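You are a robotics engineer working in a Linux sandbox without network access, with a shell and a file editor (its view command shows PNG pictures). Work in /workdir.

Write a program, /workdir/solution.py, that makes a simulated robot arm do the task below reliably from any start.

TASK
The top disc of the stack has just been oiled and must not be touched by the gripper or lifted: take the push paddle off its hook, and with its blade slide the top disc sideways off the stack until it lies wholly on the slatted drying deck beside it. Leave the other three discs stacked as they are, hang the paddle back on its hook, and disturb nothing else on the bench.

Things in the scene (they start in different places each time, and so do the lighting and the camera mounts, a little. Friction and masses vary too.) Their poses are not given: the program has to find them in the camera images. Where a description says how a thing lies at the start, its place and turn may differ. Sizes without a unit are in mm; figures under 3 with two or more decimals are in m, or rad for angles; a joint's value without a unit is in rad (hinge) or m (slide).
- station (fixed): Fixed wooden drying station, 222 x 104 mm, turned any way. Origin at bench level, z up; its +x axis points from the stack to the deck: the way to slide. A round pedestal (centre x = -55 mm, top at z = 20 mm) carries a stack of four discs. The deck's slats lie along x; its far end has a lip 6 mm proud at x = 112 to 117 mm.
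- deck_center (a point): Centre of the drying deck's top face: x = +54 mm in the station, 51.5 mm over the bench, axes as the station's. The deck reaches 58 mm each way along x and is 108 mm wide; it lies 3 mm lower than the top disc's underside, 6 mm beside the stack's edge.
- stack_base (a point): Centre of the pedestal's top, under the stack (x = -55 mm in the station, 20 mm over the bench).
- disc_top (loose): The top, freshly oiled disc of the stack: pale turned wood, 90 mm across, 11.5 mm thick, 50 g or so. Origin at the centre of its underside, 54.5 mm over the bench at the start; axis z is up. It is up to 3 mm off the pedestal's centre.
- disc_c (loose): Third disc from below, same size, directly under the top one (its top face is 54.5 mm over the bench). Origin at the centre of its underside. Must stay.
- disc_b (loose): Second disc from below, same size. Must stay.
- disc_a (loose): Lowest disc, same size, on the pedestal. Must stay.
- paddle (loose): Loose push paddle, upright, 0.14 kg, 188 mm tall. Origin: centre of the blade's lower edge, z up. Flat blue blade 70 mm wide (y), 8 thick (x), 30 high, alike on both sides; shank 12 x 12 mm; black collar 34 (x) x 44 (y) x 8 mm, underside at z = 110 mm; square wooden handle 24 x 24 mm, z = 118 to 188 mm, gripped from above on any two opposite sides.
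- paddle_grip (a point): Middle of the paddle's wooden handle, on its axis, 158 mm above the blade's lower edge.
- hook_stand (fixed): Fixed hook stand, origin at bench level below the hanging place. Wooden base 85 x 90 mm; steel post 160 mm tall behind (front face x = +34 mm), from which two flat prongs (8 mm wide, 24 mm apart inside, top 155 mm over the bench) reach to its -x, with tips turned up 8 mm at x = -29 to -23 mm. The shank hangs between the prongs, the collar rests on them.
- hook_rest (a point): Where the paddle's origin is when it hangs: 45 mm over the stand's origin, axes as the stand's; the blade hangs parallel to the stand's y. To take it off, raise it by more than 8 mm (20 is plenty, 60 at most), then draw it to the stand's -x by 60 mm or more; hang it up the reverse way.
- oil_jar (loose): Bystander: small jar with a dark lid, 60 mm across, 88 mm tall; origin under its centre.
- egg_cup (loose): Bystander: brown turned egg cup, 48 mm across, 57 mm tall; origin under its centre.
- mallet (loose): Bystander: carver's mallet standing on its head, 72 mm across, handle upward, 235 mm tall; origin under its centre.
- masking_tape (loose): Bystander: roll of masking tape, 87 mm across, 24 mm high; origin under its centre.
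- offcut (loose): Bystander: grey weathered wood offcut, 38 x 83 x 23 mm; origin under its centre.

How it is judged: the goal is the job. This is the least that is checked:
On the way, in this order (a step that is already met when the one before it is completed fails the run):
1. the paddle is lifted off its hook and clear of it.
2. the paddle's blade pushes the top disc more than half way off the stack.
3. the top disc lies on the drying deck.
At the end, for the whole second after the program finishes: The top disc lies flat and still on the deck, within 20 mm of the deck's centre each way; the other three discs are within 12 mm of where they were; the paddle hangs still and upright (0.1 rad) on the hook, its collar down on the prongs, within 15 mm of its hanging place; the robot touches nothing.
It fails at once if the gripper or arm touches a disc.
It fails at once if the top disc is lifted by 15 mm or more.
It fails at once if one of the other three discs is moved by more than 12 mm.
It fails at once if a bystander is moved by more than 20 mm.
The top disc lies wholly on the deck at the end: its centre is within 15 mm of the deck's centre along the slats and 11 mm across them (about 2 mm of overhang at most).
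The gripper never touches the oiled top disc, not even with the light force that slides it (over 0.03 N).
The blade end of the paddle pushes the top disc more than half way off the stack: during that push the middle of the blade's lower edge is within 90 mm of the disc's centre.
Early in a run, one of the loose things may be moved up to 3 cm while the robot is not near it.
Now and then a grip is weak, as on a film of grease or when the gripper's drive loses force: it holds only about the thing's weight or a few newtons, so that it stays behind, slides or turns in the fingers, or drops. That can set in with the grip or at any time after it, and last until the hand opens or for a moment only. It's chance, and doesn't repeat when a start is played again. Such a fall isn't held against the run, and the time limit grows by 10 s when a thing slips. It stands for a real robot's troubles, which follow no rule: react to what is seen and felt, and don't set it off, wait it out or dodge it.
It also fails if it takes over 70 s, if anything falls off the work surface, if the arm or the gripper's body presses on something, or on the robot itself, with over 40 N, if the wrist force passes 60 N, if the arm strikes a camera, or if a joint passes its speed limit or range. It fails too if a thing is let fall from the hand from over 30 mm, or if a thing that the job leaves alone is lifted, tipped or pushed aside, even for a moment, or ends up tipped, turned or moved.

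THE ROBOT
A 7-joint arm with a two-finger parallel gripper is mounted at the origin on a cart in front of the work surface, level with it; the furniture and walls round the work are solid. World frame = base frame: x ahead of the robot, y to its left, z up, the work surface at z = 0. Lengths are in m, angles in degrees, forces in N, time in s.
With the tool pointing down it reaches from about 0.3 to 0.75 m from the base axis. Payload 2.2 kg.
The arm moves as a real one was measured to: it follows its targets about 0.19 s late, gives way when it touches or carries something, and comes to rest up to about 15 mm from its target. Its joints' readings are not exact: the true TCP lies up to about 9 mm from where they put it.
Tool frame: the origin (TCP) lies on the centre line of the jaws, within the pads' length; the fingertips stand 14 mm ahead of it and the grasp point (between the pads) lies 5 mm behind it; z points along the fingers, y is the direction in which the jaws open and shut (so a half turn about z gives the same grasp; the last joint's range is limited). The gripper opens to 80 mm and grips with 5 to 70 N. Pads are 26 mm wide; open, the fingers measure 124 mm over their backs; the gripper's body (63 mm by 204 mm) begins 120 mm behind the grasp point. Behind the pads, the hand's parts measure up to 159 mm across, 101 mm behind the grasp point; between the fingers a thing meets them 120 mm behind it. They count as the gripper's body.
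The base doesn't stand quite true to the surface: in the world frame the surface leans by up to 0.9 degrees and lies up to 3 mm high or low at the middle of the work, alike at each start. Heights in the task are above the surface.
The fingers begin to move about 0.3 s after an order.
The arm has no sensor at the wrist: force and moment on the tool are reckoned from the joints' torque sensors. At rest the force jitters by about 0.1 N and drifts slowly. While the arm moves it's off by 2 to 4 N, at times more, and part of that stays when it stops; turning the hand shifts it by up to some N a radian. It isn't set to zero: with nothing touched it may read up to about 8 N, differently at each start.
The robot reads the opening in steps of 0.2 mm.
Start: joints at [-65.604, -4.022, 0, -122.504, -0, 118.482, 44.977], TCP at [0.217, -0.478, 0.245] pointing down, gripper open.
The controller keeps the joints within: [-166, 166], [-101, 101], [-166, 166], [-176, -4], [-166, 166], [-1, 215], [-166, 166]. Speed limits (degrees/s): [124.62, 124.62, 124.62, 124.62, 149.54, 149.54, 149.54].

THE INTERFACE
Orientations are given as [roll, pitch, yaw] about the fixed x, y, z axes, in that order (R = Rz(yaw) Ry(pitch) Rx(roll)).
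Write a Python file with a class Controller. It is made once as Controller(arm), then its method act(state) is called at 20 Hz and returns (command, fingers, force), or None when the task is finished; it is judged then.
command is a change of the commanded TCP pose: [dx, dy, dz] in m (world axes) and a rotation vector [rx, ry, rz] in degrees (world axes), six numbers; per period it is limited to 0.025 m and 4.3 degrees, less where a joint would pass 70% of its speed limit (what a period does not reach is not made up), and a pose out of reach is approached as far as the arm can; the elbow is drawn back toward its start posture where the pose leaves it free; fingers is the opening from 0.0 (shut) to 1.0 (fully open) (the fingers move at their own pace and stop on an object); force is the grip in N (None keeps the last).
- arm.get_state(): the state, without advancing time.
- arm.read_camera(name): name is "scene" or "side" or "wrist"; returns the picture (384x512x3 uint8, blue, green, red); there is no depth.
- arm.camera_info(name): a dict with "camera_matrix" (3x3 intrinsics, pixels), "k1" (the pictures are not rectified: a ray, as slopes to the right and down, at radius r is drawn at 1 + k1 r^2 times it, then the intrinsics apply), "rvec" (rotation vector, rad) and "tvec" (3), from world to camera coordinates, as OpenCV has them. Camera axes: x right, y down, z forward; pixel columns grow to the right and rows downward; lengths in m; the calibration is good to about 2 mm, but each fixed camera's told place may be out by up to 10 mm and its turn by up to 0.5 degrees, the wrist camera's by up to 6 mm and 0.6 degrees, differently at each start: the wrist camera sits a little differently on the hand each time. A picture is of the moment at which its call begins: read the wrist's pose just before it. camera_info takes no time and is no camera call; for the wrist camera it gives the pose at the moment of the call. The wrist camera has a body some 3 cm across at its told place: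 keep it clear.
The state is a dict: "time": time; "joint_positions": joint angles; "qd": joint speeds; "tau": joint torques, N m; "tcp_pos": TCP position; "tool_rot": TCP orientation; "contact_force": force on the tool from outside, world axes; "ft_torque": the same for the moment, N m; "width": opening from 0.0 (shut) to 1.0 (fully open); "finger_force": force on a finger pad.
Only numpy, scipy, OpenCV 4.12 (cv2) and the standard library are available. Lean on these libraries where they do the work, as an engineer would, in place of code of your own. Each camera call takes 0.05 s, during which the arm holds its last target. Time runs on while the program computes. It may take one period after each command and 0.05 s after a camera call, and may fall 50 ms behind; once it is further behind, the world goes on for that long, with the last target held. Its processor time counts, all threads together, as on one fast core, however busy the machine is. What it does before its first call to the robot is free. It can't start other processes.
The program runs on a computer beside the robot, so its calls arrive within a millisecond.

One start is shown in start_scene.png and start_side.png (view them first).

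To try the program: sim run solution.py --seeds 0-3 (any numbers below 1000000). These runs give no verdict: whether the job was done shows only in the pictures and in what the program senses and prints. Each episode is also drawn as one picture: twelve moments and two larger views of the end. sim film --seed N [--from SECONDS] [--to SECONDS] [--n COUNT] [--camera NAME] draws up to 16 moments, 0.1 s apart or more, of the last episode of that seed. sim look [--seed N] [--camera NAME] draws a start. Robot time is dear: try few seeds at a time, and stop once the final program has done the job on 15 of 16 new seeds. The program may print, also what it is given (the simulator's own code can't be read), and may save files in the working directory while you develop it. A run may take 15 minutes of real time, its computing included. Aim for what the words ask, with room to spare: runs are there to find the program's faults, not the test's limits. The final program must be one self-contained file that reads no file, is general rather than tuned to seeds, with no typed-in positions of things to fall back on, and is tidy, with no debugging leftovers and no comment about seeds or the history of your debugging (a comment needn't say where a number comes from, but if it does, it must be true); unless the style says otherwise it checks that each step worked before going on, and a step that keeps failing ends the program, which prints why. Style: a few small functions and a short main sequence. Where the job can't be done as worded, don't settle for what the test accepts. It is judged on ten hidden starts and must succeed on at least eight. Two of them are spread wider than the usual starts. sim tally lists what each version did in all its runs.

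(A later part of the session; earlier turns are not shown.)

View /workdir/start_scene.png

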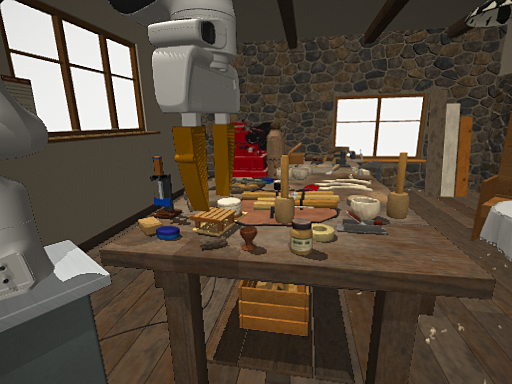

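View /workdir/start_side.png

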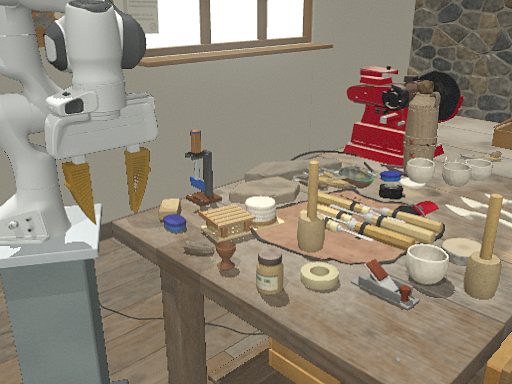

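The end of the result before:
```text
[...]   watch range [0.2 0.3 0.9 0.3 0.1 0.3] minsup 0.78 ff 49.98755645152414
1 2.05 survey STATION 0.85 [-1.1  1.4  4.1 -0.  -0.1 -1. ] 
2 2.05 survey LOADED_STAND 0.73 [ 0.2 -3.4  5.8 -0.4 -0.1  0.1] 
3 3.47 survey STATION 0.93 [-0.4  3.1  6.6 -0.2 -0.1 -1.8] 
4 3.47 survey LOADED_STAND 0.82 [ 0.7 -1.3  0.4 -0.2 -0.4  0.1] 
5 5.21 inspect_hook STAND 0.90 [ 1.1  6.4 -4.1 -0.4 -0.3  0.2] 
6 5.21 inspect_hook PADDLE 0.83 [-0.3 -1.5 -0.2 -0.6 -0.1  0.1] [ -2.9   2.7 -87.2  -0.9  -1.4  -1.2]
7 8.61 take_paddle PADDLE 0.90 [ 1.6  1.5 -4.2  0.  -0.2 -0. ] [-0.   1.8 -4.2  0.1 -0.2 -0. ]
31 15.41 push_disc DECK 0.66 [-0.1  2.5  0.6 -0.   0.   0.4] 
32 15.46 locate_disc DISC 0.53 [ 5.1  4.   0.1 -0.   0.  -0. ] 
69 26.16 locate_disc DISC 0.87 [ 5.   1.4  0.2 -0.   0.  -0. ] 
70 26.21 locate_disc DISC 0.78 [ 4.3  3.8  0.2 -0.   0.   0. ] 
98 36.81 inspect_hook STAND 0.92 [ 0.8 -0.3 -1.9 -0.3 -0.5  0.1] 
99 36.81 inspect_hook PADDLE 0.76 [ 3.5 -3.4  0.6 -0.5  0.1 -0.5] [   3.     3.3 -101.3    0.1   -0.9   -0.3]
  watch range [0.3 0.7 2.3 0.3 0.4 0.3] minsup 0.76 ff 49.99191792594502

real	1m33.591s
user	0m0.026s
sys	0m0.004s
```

```bash
cd /workdir; python3 -c "
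from dev.an import *
L=load('322692')
for f in L['fits']:
  if f['by']=='watch_paddle' and f['t']<20: print('%.2f'%f['t'],difference(GRASP@inv(f['tool'])@f['pose']@shift(z=GRIP_Z),shift(z=GRIP_Z))*U)
print([(round(k['st']['time'],2),round(k['st']['finger_force'],1),round(k['st']['width']*80,1)) for k in L['ticks'] if k['grip'] is not None and (k['st']['finger_force']<49 or 14<k['st']['time']<15.3)])
L=load('323073')
print([(round(f['t'],1),round(float((difference(GRASP@inv(f['tool'])@f['pose']@shift(z=GRIP_Z),shift(z=GRIP_Z))*U)[2]),1)) for f in L['fits'] if f['by']=='watch_paddle'])
ims=[]
for r in ('322692','322764','322773','323073'):
  L=load(r); ks=[k for k,f in enumerate(L['fits']) if f['by'] in('push_disc','locate_disc')]
  sheet(L,ks[:3],3,(100,280,150,400),3); ims.append(cv2.imread('m0.png'))
cv2.imwrite('m0.png',np.vstack(ims))
"
```

View /workdir/m0.png

```text
10.09 [-0.1 -3.8 -2.1  1.5 -0.5  0.4]
10.39 [-0.1 -3.8 -2.   1.5 -0.5  0.3]
10.69 [-0.1 -3.9 -2.3  1.6 -0.4  0.4]
10.99 [-0.1 -3.9 -2.3  1.5 -0.5  0.4]
11.29 [-0.1 -4.1 -2.5  1.5 -0.4  0.3]
11.59 [-0.  -4.3 -2.8  1.4 -0.3  0.3]
11.89 [ 0.  -4.5 -3.5  1.4 -0.2  0.4]
12.19 [ 0.  -4.4 -3.4  1.4 -0.2  0.5]
12.49 [ 0.  -4.4 -3.4  1.4 -0.2  0.6]
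12.79 [ 0.  -4.5 -3.6  1.5 -0.2  0.4]
13.09 [ 0.  -4.5 -3.5  1.4 -0.2  0.4]
13.39 [ 0.  -4.5 -3.5  1.5 -0.3  0.4]
13.69 [-0.  -4.4 -3.3  1.4 -0.2  0.5]
13.99 [-0.  -4.3 -3.2  1.5 -0.2  0.4]
14.29 [-0.  -4.4 -3.3  1.4 -0.2  0.5]
14.59 [-0.  -4.3 -3.3  1.6 -0.2  0.5]
14.89 [-0.  -4.2 -5.9  1.8 -0.3  0.4]
15.19 [ 0.1 -4.2 -6.2  1.8 -0.3  0.5]
15.49 [ 0.1 -4.3 -6.2  1.8 -0.3  0.5]
15.79 [ 0.  -4.1 -6.2  2.  -0.3  0.5]
16.09 [ 0.  -4.3 -6.4  1.9 -0.3  0.6]
16.39 [ 0.  -4.2 -6.2  1.9 -0.3  0.5]
16.69 [ 0.  -4.2 -6.2  2.  -0.2  0.5]
16.99 [ 0.1 -4.4 -6.3  1.7 -0.3  0.6]
17.29 [ 0.  -4.4 -6.3  1.8 -0.3  0.5]
17.59 [ 0.1 -4.2 -6.1  1.9 -0.3  0.6]
17.89 [ 0.1 -4.2 -6.1  1.9 -0.3  0.5]
18.19 [-0.  -4.3 -6.2  1.7 -0.3  0.5]
18.49 [ 0.1 -4.2 -6.1  1.8 -0.3  0.5]
18.79 [ 0.  -4.2 -6.1  1.8 -0.3  0.6]
19.09 [ 0.  -4.4 -6.5  1.9 -0.3  0.5]
19.39 [ 0.  -4.5 -6.5  1.7 -0.1  0.4]
19.69 [ 0.  -4.3 -6.1  1.8 -0.2  0.5]
19.99 [ 0.  -4.2 -6.   1.8 -0.2  0.5]
[(14.09, 50.0, 21.8), (14.14, 50.0, 21.8), (14.19, 50.0, 21.8), (14.24, 50.0, 21.8), (14.29, 50.0, 21.8), (14.39, 50.0, 21.8), (14.44, 50.0, 21.8), (14.49, 50.0, 21.8), (14.54, 50.0, 21.8), (14.59, 50.0, 21.8), (14.69, 50.0, 21.8), (14.74, 50.0, 21.8), (14.79, 19.7, 22.9), (14.84, 14.7, 23.1), (14.89, 50.1, 21.6), (14.99, 50.0, 21.6), (15.04, 50.0, 21.6), (15.09, 50.0, 21.6), (15.14, 50.0, 21.6), (15.19, 50.0, 21.6), (15.29, 50.0, 21.6)]
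[(8.7, -4.3), (9.0, -4.2), (9.3, -4.5), (9.6, -4.7), (9.9, -4.6), (10.2, -4.2), (10.5, -4.6), (10.8, -4.3), (11.1, -4.7), (11.4, -4.9), (11.7, -4.8), (12.0, -4.8), (12.3, -4.8), (12.6, -4.4), (12.9, -5.0), (13.2, -5.4), (13.5, -5.8), (13.8, -5.6), (14.1, -6.4), (14.4, -6.3), (14.7, -6.4), (15.0, -6.3), (15.3, -6.3), (15.6, -6.3), (15.9, -6.4), (16.2, -6.4), (16.5, -6.3), (16.8, -6.3), (17.1, -6.1), (17.4, -5.3), (17.7, -4.9), (18.0, -5.9), (18.3, -6.2), (18.6, -5.7), (18.9, -5.7), (19.2, -5.1), (19.5, -5.5), (19.8, -5.1), (20.1, -4.8), (20.4, -4.6), (20.7, -4.9), (21.0, -4.6), (21.3, -4.5), (21.6, -4.8), (21.9, -4.8), (22.2, -5.1), (22.5, -5.0), (22.8, -5.8), (23.1, -5.5), (23.4, -5.2), (23.7, -5.1), (24.0, -5.2), (24.3, -4.9), (24.6, -5.9), (24.9, -5.8), (25.2, -5.3), (25.5, -5.5), (25.8, -5.9), (26.1, -6.3), (26.4, -6.0), (26.7, -5.8), (27.0, -5.6), (27.3, -5.7), (27.6, -5.7), (27.9, -5.2), (28.2, -5.2), (28.5, -5.1), (28.8, -5.3), (29.1, -5.1), (29.4, -5.2), (29.7, -5.1), (30.0, -5.1), (30.3, -5.4), (30.6, -5.3), (30.9, -5.1), (31.2, -4.5), (31.5, -4.7), (31.8, -4.6), (32.1, -4.7), (32.4, -4.6), (32.7, -4.6), (33.0, -4.7), (33.3, -4.7), (33.6, -4.7), (33.9, -4.5), (34.2, -4.6)]
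```

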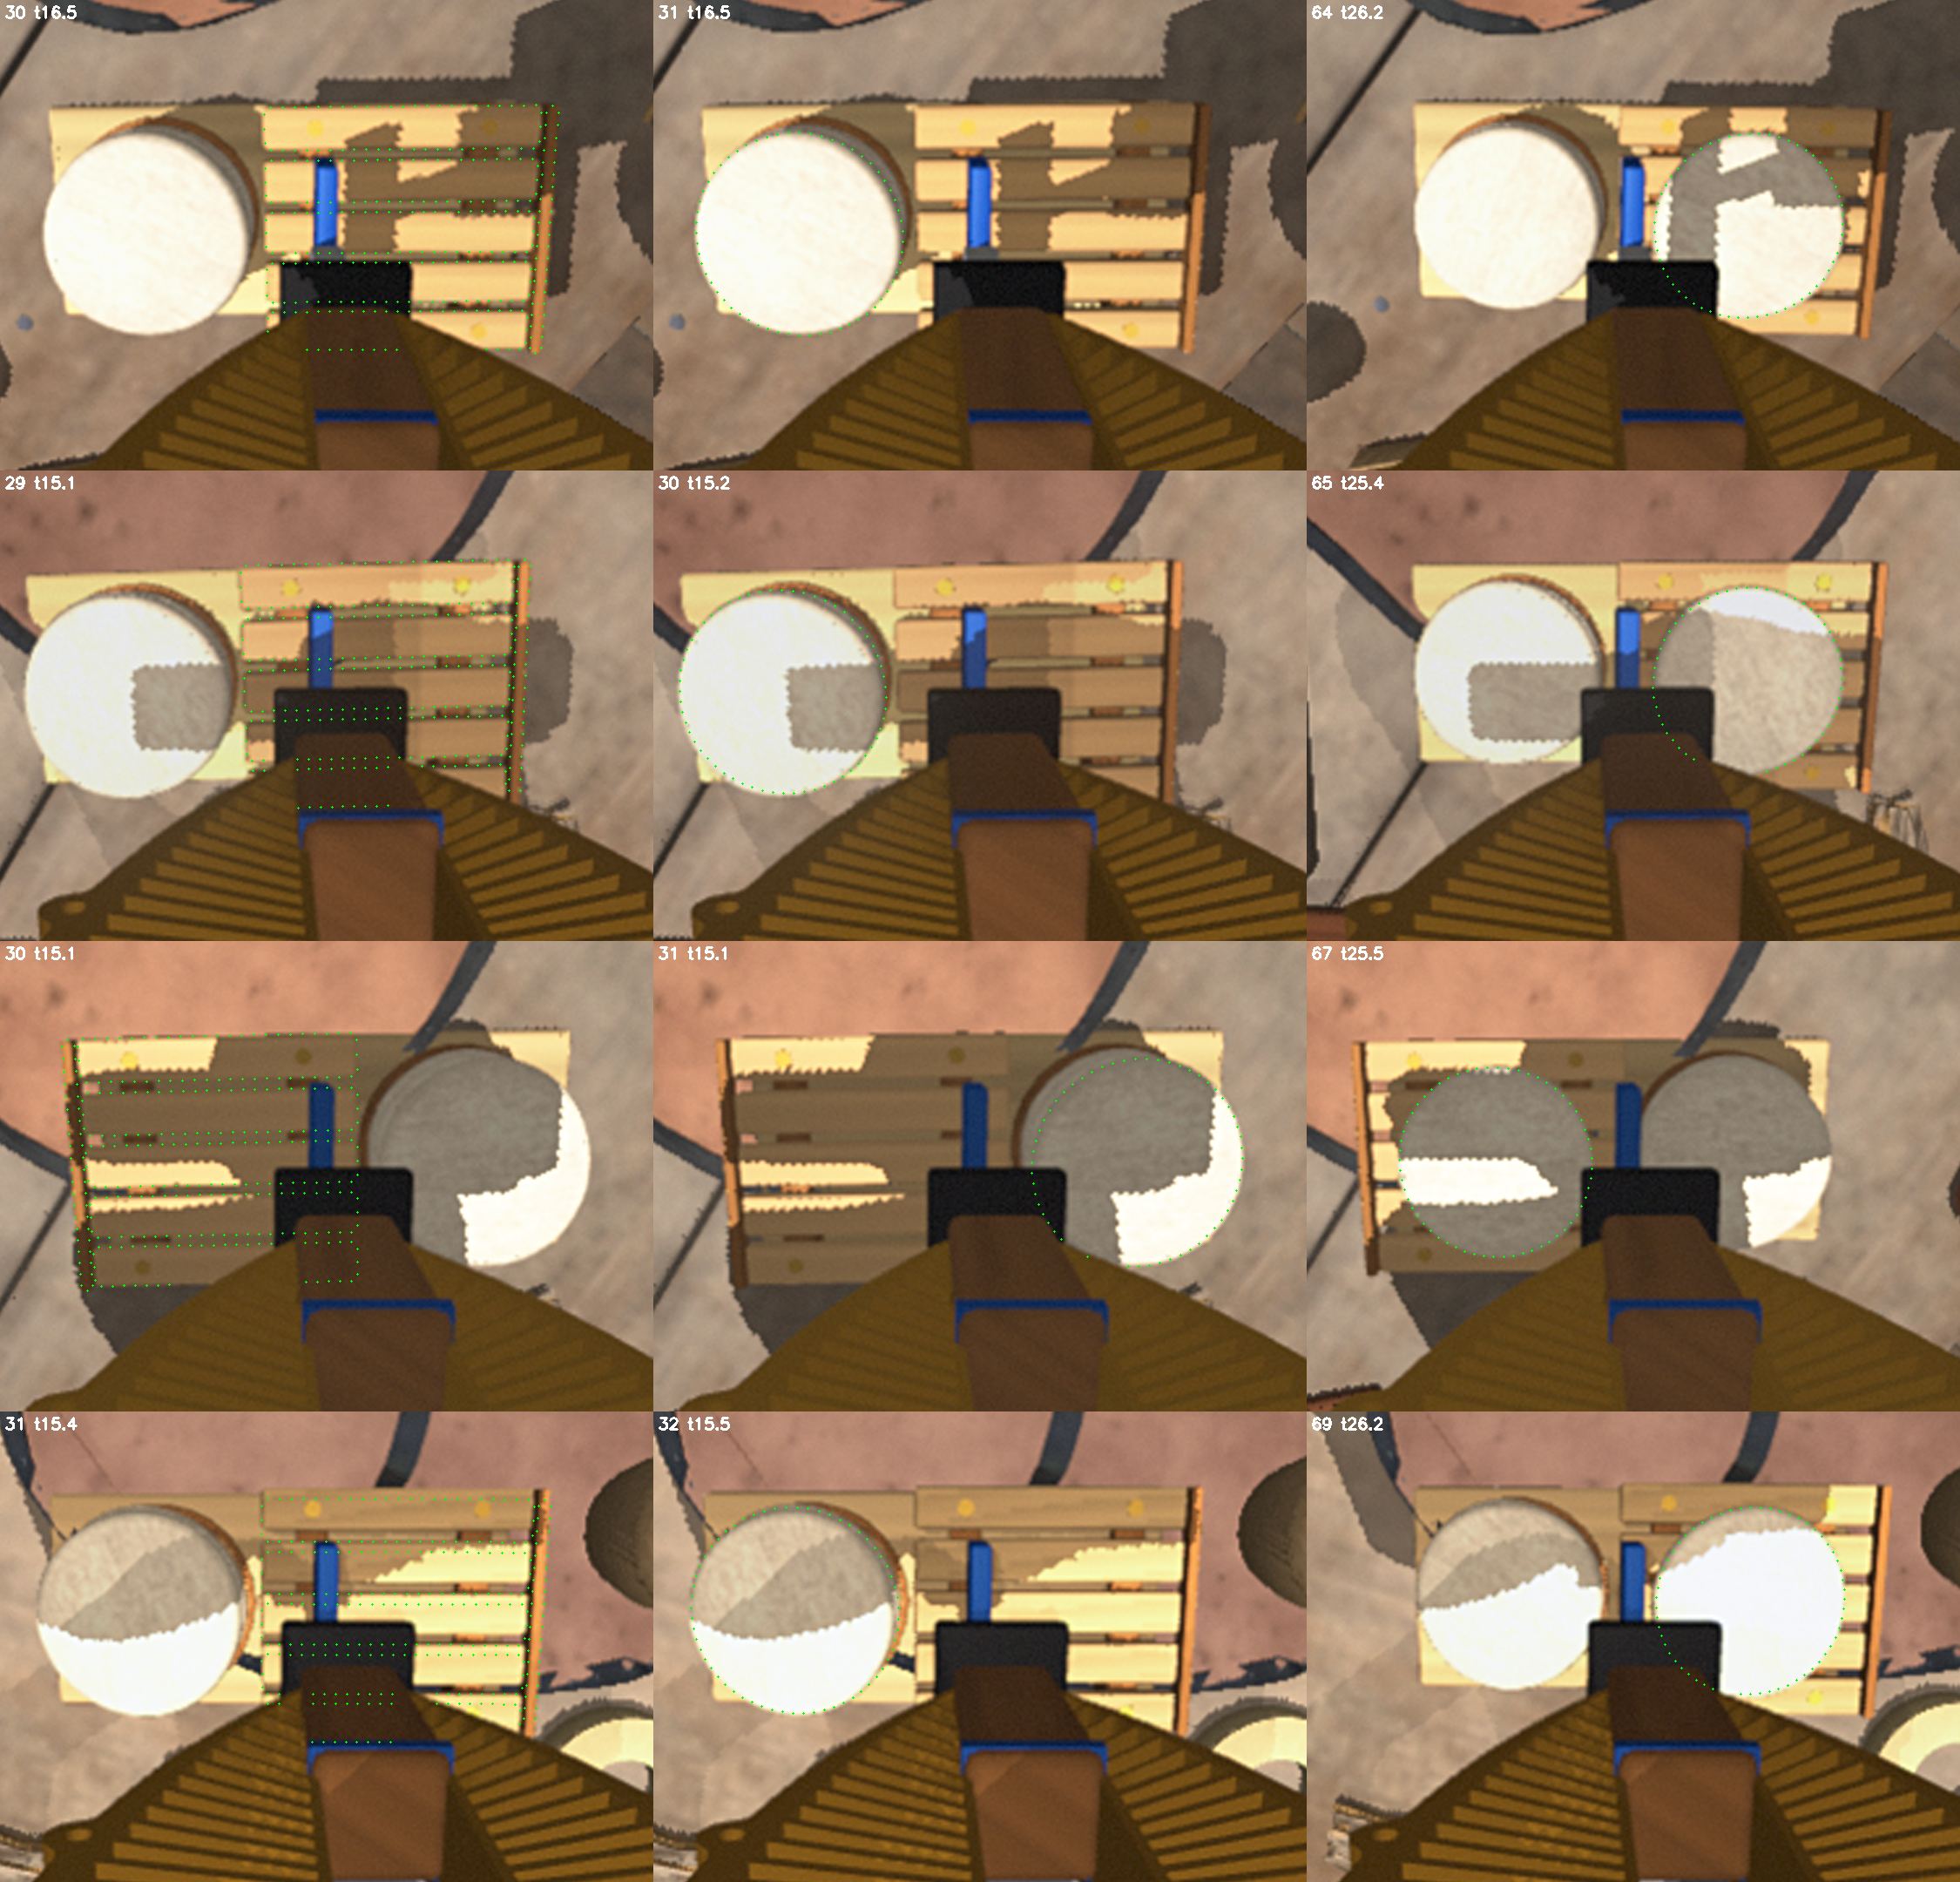

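```bash
cd /workdir; cat > dev/t2.py <<'E'
from dev.an import *
def mk(h,vert,band=BAND):
    H=(-h,h,-h,h,118,188)
    he=[e for e in box_edges(H) if vert or e[0][2]==e[1][2]]
    return Shape(box_edges(BLADE,BLUISH)+box_edges(band,BLUISH)+box_edges(COLLAR,DARK)+he,[BLADE,SHANK,COLLAR,H,band],spacing=2,pivot=GRIP_Z)
Ls=[load(k) for k in range(5)]
for name,sh in dict(base=mk(12,1),novert=mk(12,0),v116=mk(11.6,1),nv116=mk(11.7,0),band=mk(12,0,(-12.5,12.5,-12.5,12.5,180,184))).items():
  print(name)
  for L in Ls:
    W=[f for f in L['fits'] if f['by']=='watch_paddle' and f['t']>15.2][::2]; E=[]
    for f in W:
        p,s=fit(view(L,f),sh,f['guess'],(2,6,6,6,2,1.5),(5,3,2)); E.append(np.r_[difference(GRASP@inv(f['tool'])@p@shift(z=GRIP_Z),shift(z=GRIP_Z))*U,s*100])
    E=np.array(E); print('  ',E.mean(0),np.ptp(E,axis=0))
E
OMP_NUM_THREADS=1 python3 -m dev.t2
```

```text
base
   [-0.3  0.9  1.9  1.2  0.2  1.  85.8] [ 0.2  0.4  0.9  0.3  0.3  0.6 10.9]
   [ 0.  -4.3 -6.1  1.8 -0.3  0.6 87.9] [ 0.3  0.5  1.1  0.5  0.2  0.4 12.1]
   [ 0.   2.2 -3.3 -0.1 -0.   0.5 83. ] [ 0.2  0.4  1.   0.4  0.2  0.4 20.3]
   [ 0.1  2.6 -2.2 -0.1  0.2 -0.1 89. ] [ 0.2  0.3  0.9  0.2  0.1  0.3 12.9]
   [ 0.1  1.5 -5.3  0.2 -0.   0.  87.1] [ 0.3  0.5  2.   0.2  0.2  0.4 15.5]
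novert
   [-0.2  0.9  1.8  1.3  0.2  1.  85.1] [ 0.2  0.6  1.4  0.3  0.4  0.7 12.9]
   [ 0.  -4.2 -6.1  1.8 -0.3  0.6 90.5] [ 0.3  0.5  1.1  0.5  0.2  0.5 13.9]
   [ 0.1  2.6 -2.4 -0.2  0.   0.4 89.1] [ 0.4  0.5  1.3  0.5  0.3  0.9 19.9]
   [ 0.4  3.3 -0.1 -0.3  0.4  0.  89.7] [ 0.7  1.   3.6  0.5  0.3  0.4 13.4]
   [ 0.5  2.  -4.   0.1  0.2  0.3 88.8] [ 0.4  0.6  2.5  0.3  0.4  0.5 13.9]
v116
   [-0.3  1.8  4.5  0.8  0.2  1.1 85.7] [ 0.5  1.2  2.9  1.1  0.6  1.2 14.3]
   [ 0.  -3.6 -4.4  1.6 -0.2  0.5 91.3] [ 0.3  0.6  1.3  0.4  0.2  0.4 11. ]
   [ 0.   3.2 -1.  -0.1  0.1  0.3 92.8] [ 0.3  0.4  1.4  0.5  0.3  0.3 10.9]
   [ 0.2  3.4 -0.1 -0.3  0.4 -0.2 95.5] [0.2 0.3 0.7 0.2 0.1 0.4 5.9]
   [ 0.1  2.3 -3.1  0.2  0.1 -0.  91.3] [ 0.2  0.4  1.5  0.4  0.3  0.5 13.6]
nv116
   [-0.1  1.2  2.8  1.2  0.3  1.1 88.3] [ 0.2  0.4  1.   0.2  0.3  0.7 12.5]
   [ 0.  -3.8 -4.9  1.7 -0.3  0.5 94. ] [ 0.3  0.6  1.4  0.5  0.2  0.4 13.5]
   [ 0.   3.1 -1.2 -0.1  0.1  0.3 91.9] [ 0.2  0.3  1.2  0.6  0.3  0.3 12.5]
   [ 0.3  3.3 -0.2 -0.3  0.4 -0.1 95.8] [0.3 0.3 0.7 0.2 0.2 0.4 6. ]
   [ 0.2  2.2 -3.4  0.2  0.1 -0.  91.3] [ 0.3  0.4  1.4  0.3  0.3  0.4 15.3]
band
   [-0.2  0.7  1.6  1.4  0.2  0.9 83.3] [ 0.4  1.3  2.5  0.5  0.5  0.9 17.8]
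   [ 0.2 -4.8 -7.1  2.  -0.3  0.7 89.1] [ 0.4  0.9  1.8  0.6  0.2  0.5 16.9]
   [ 0.2  2.4 -2.8 -0.   0.   0.7 86.5] [ 0.4  1.3  3.1  1.   0.3  0.9 18.5]
   [ 0.3  2.8 -1.4 -0.1  0.3  0.1 89.9] [ 0.3  1.5  3.3  0.8  0.1  0.6 17.7]
   [ 0.5  1.9 -4.1  0.2  0.2  0.3 86.7] [ 0.5  0.6  2.3  0.6  0.5  0.6 17.8]
```

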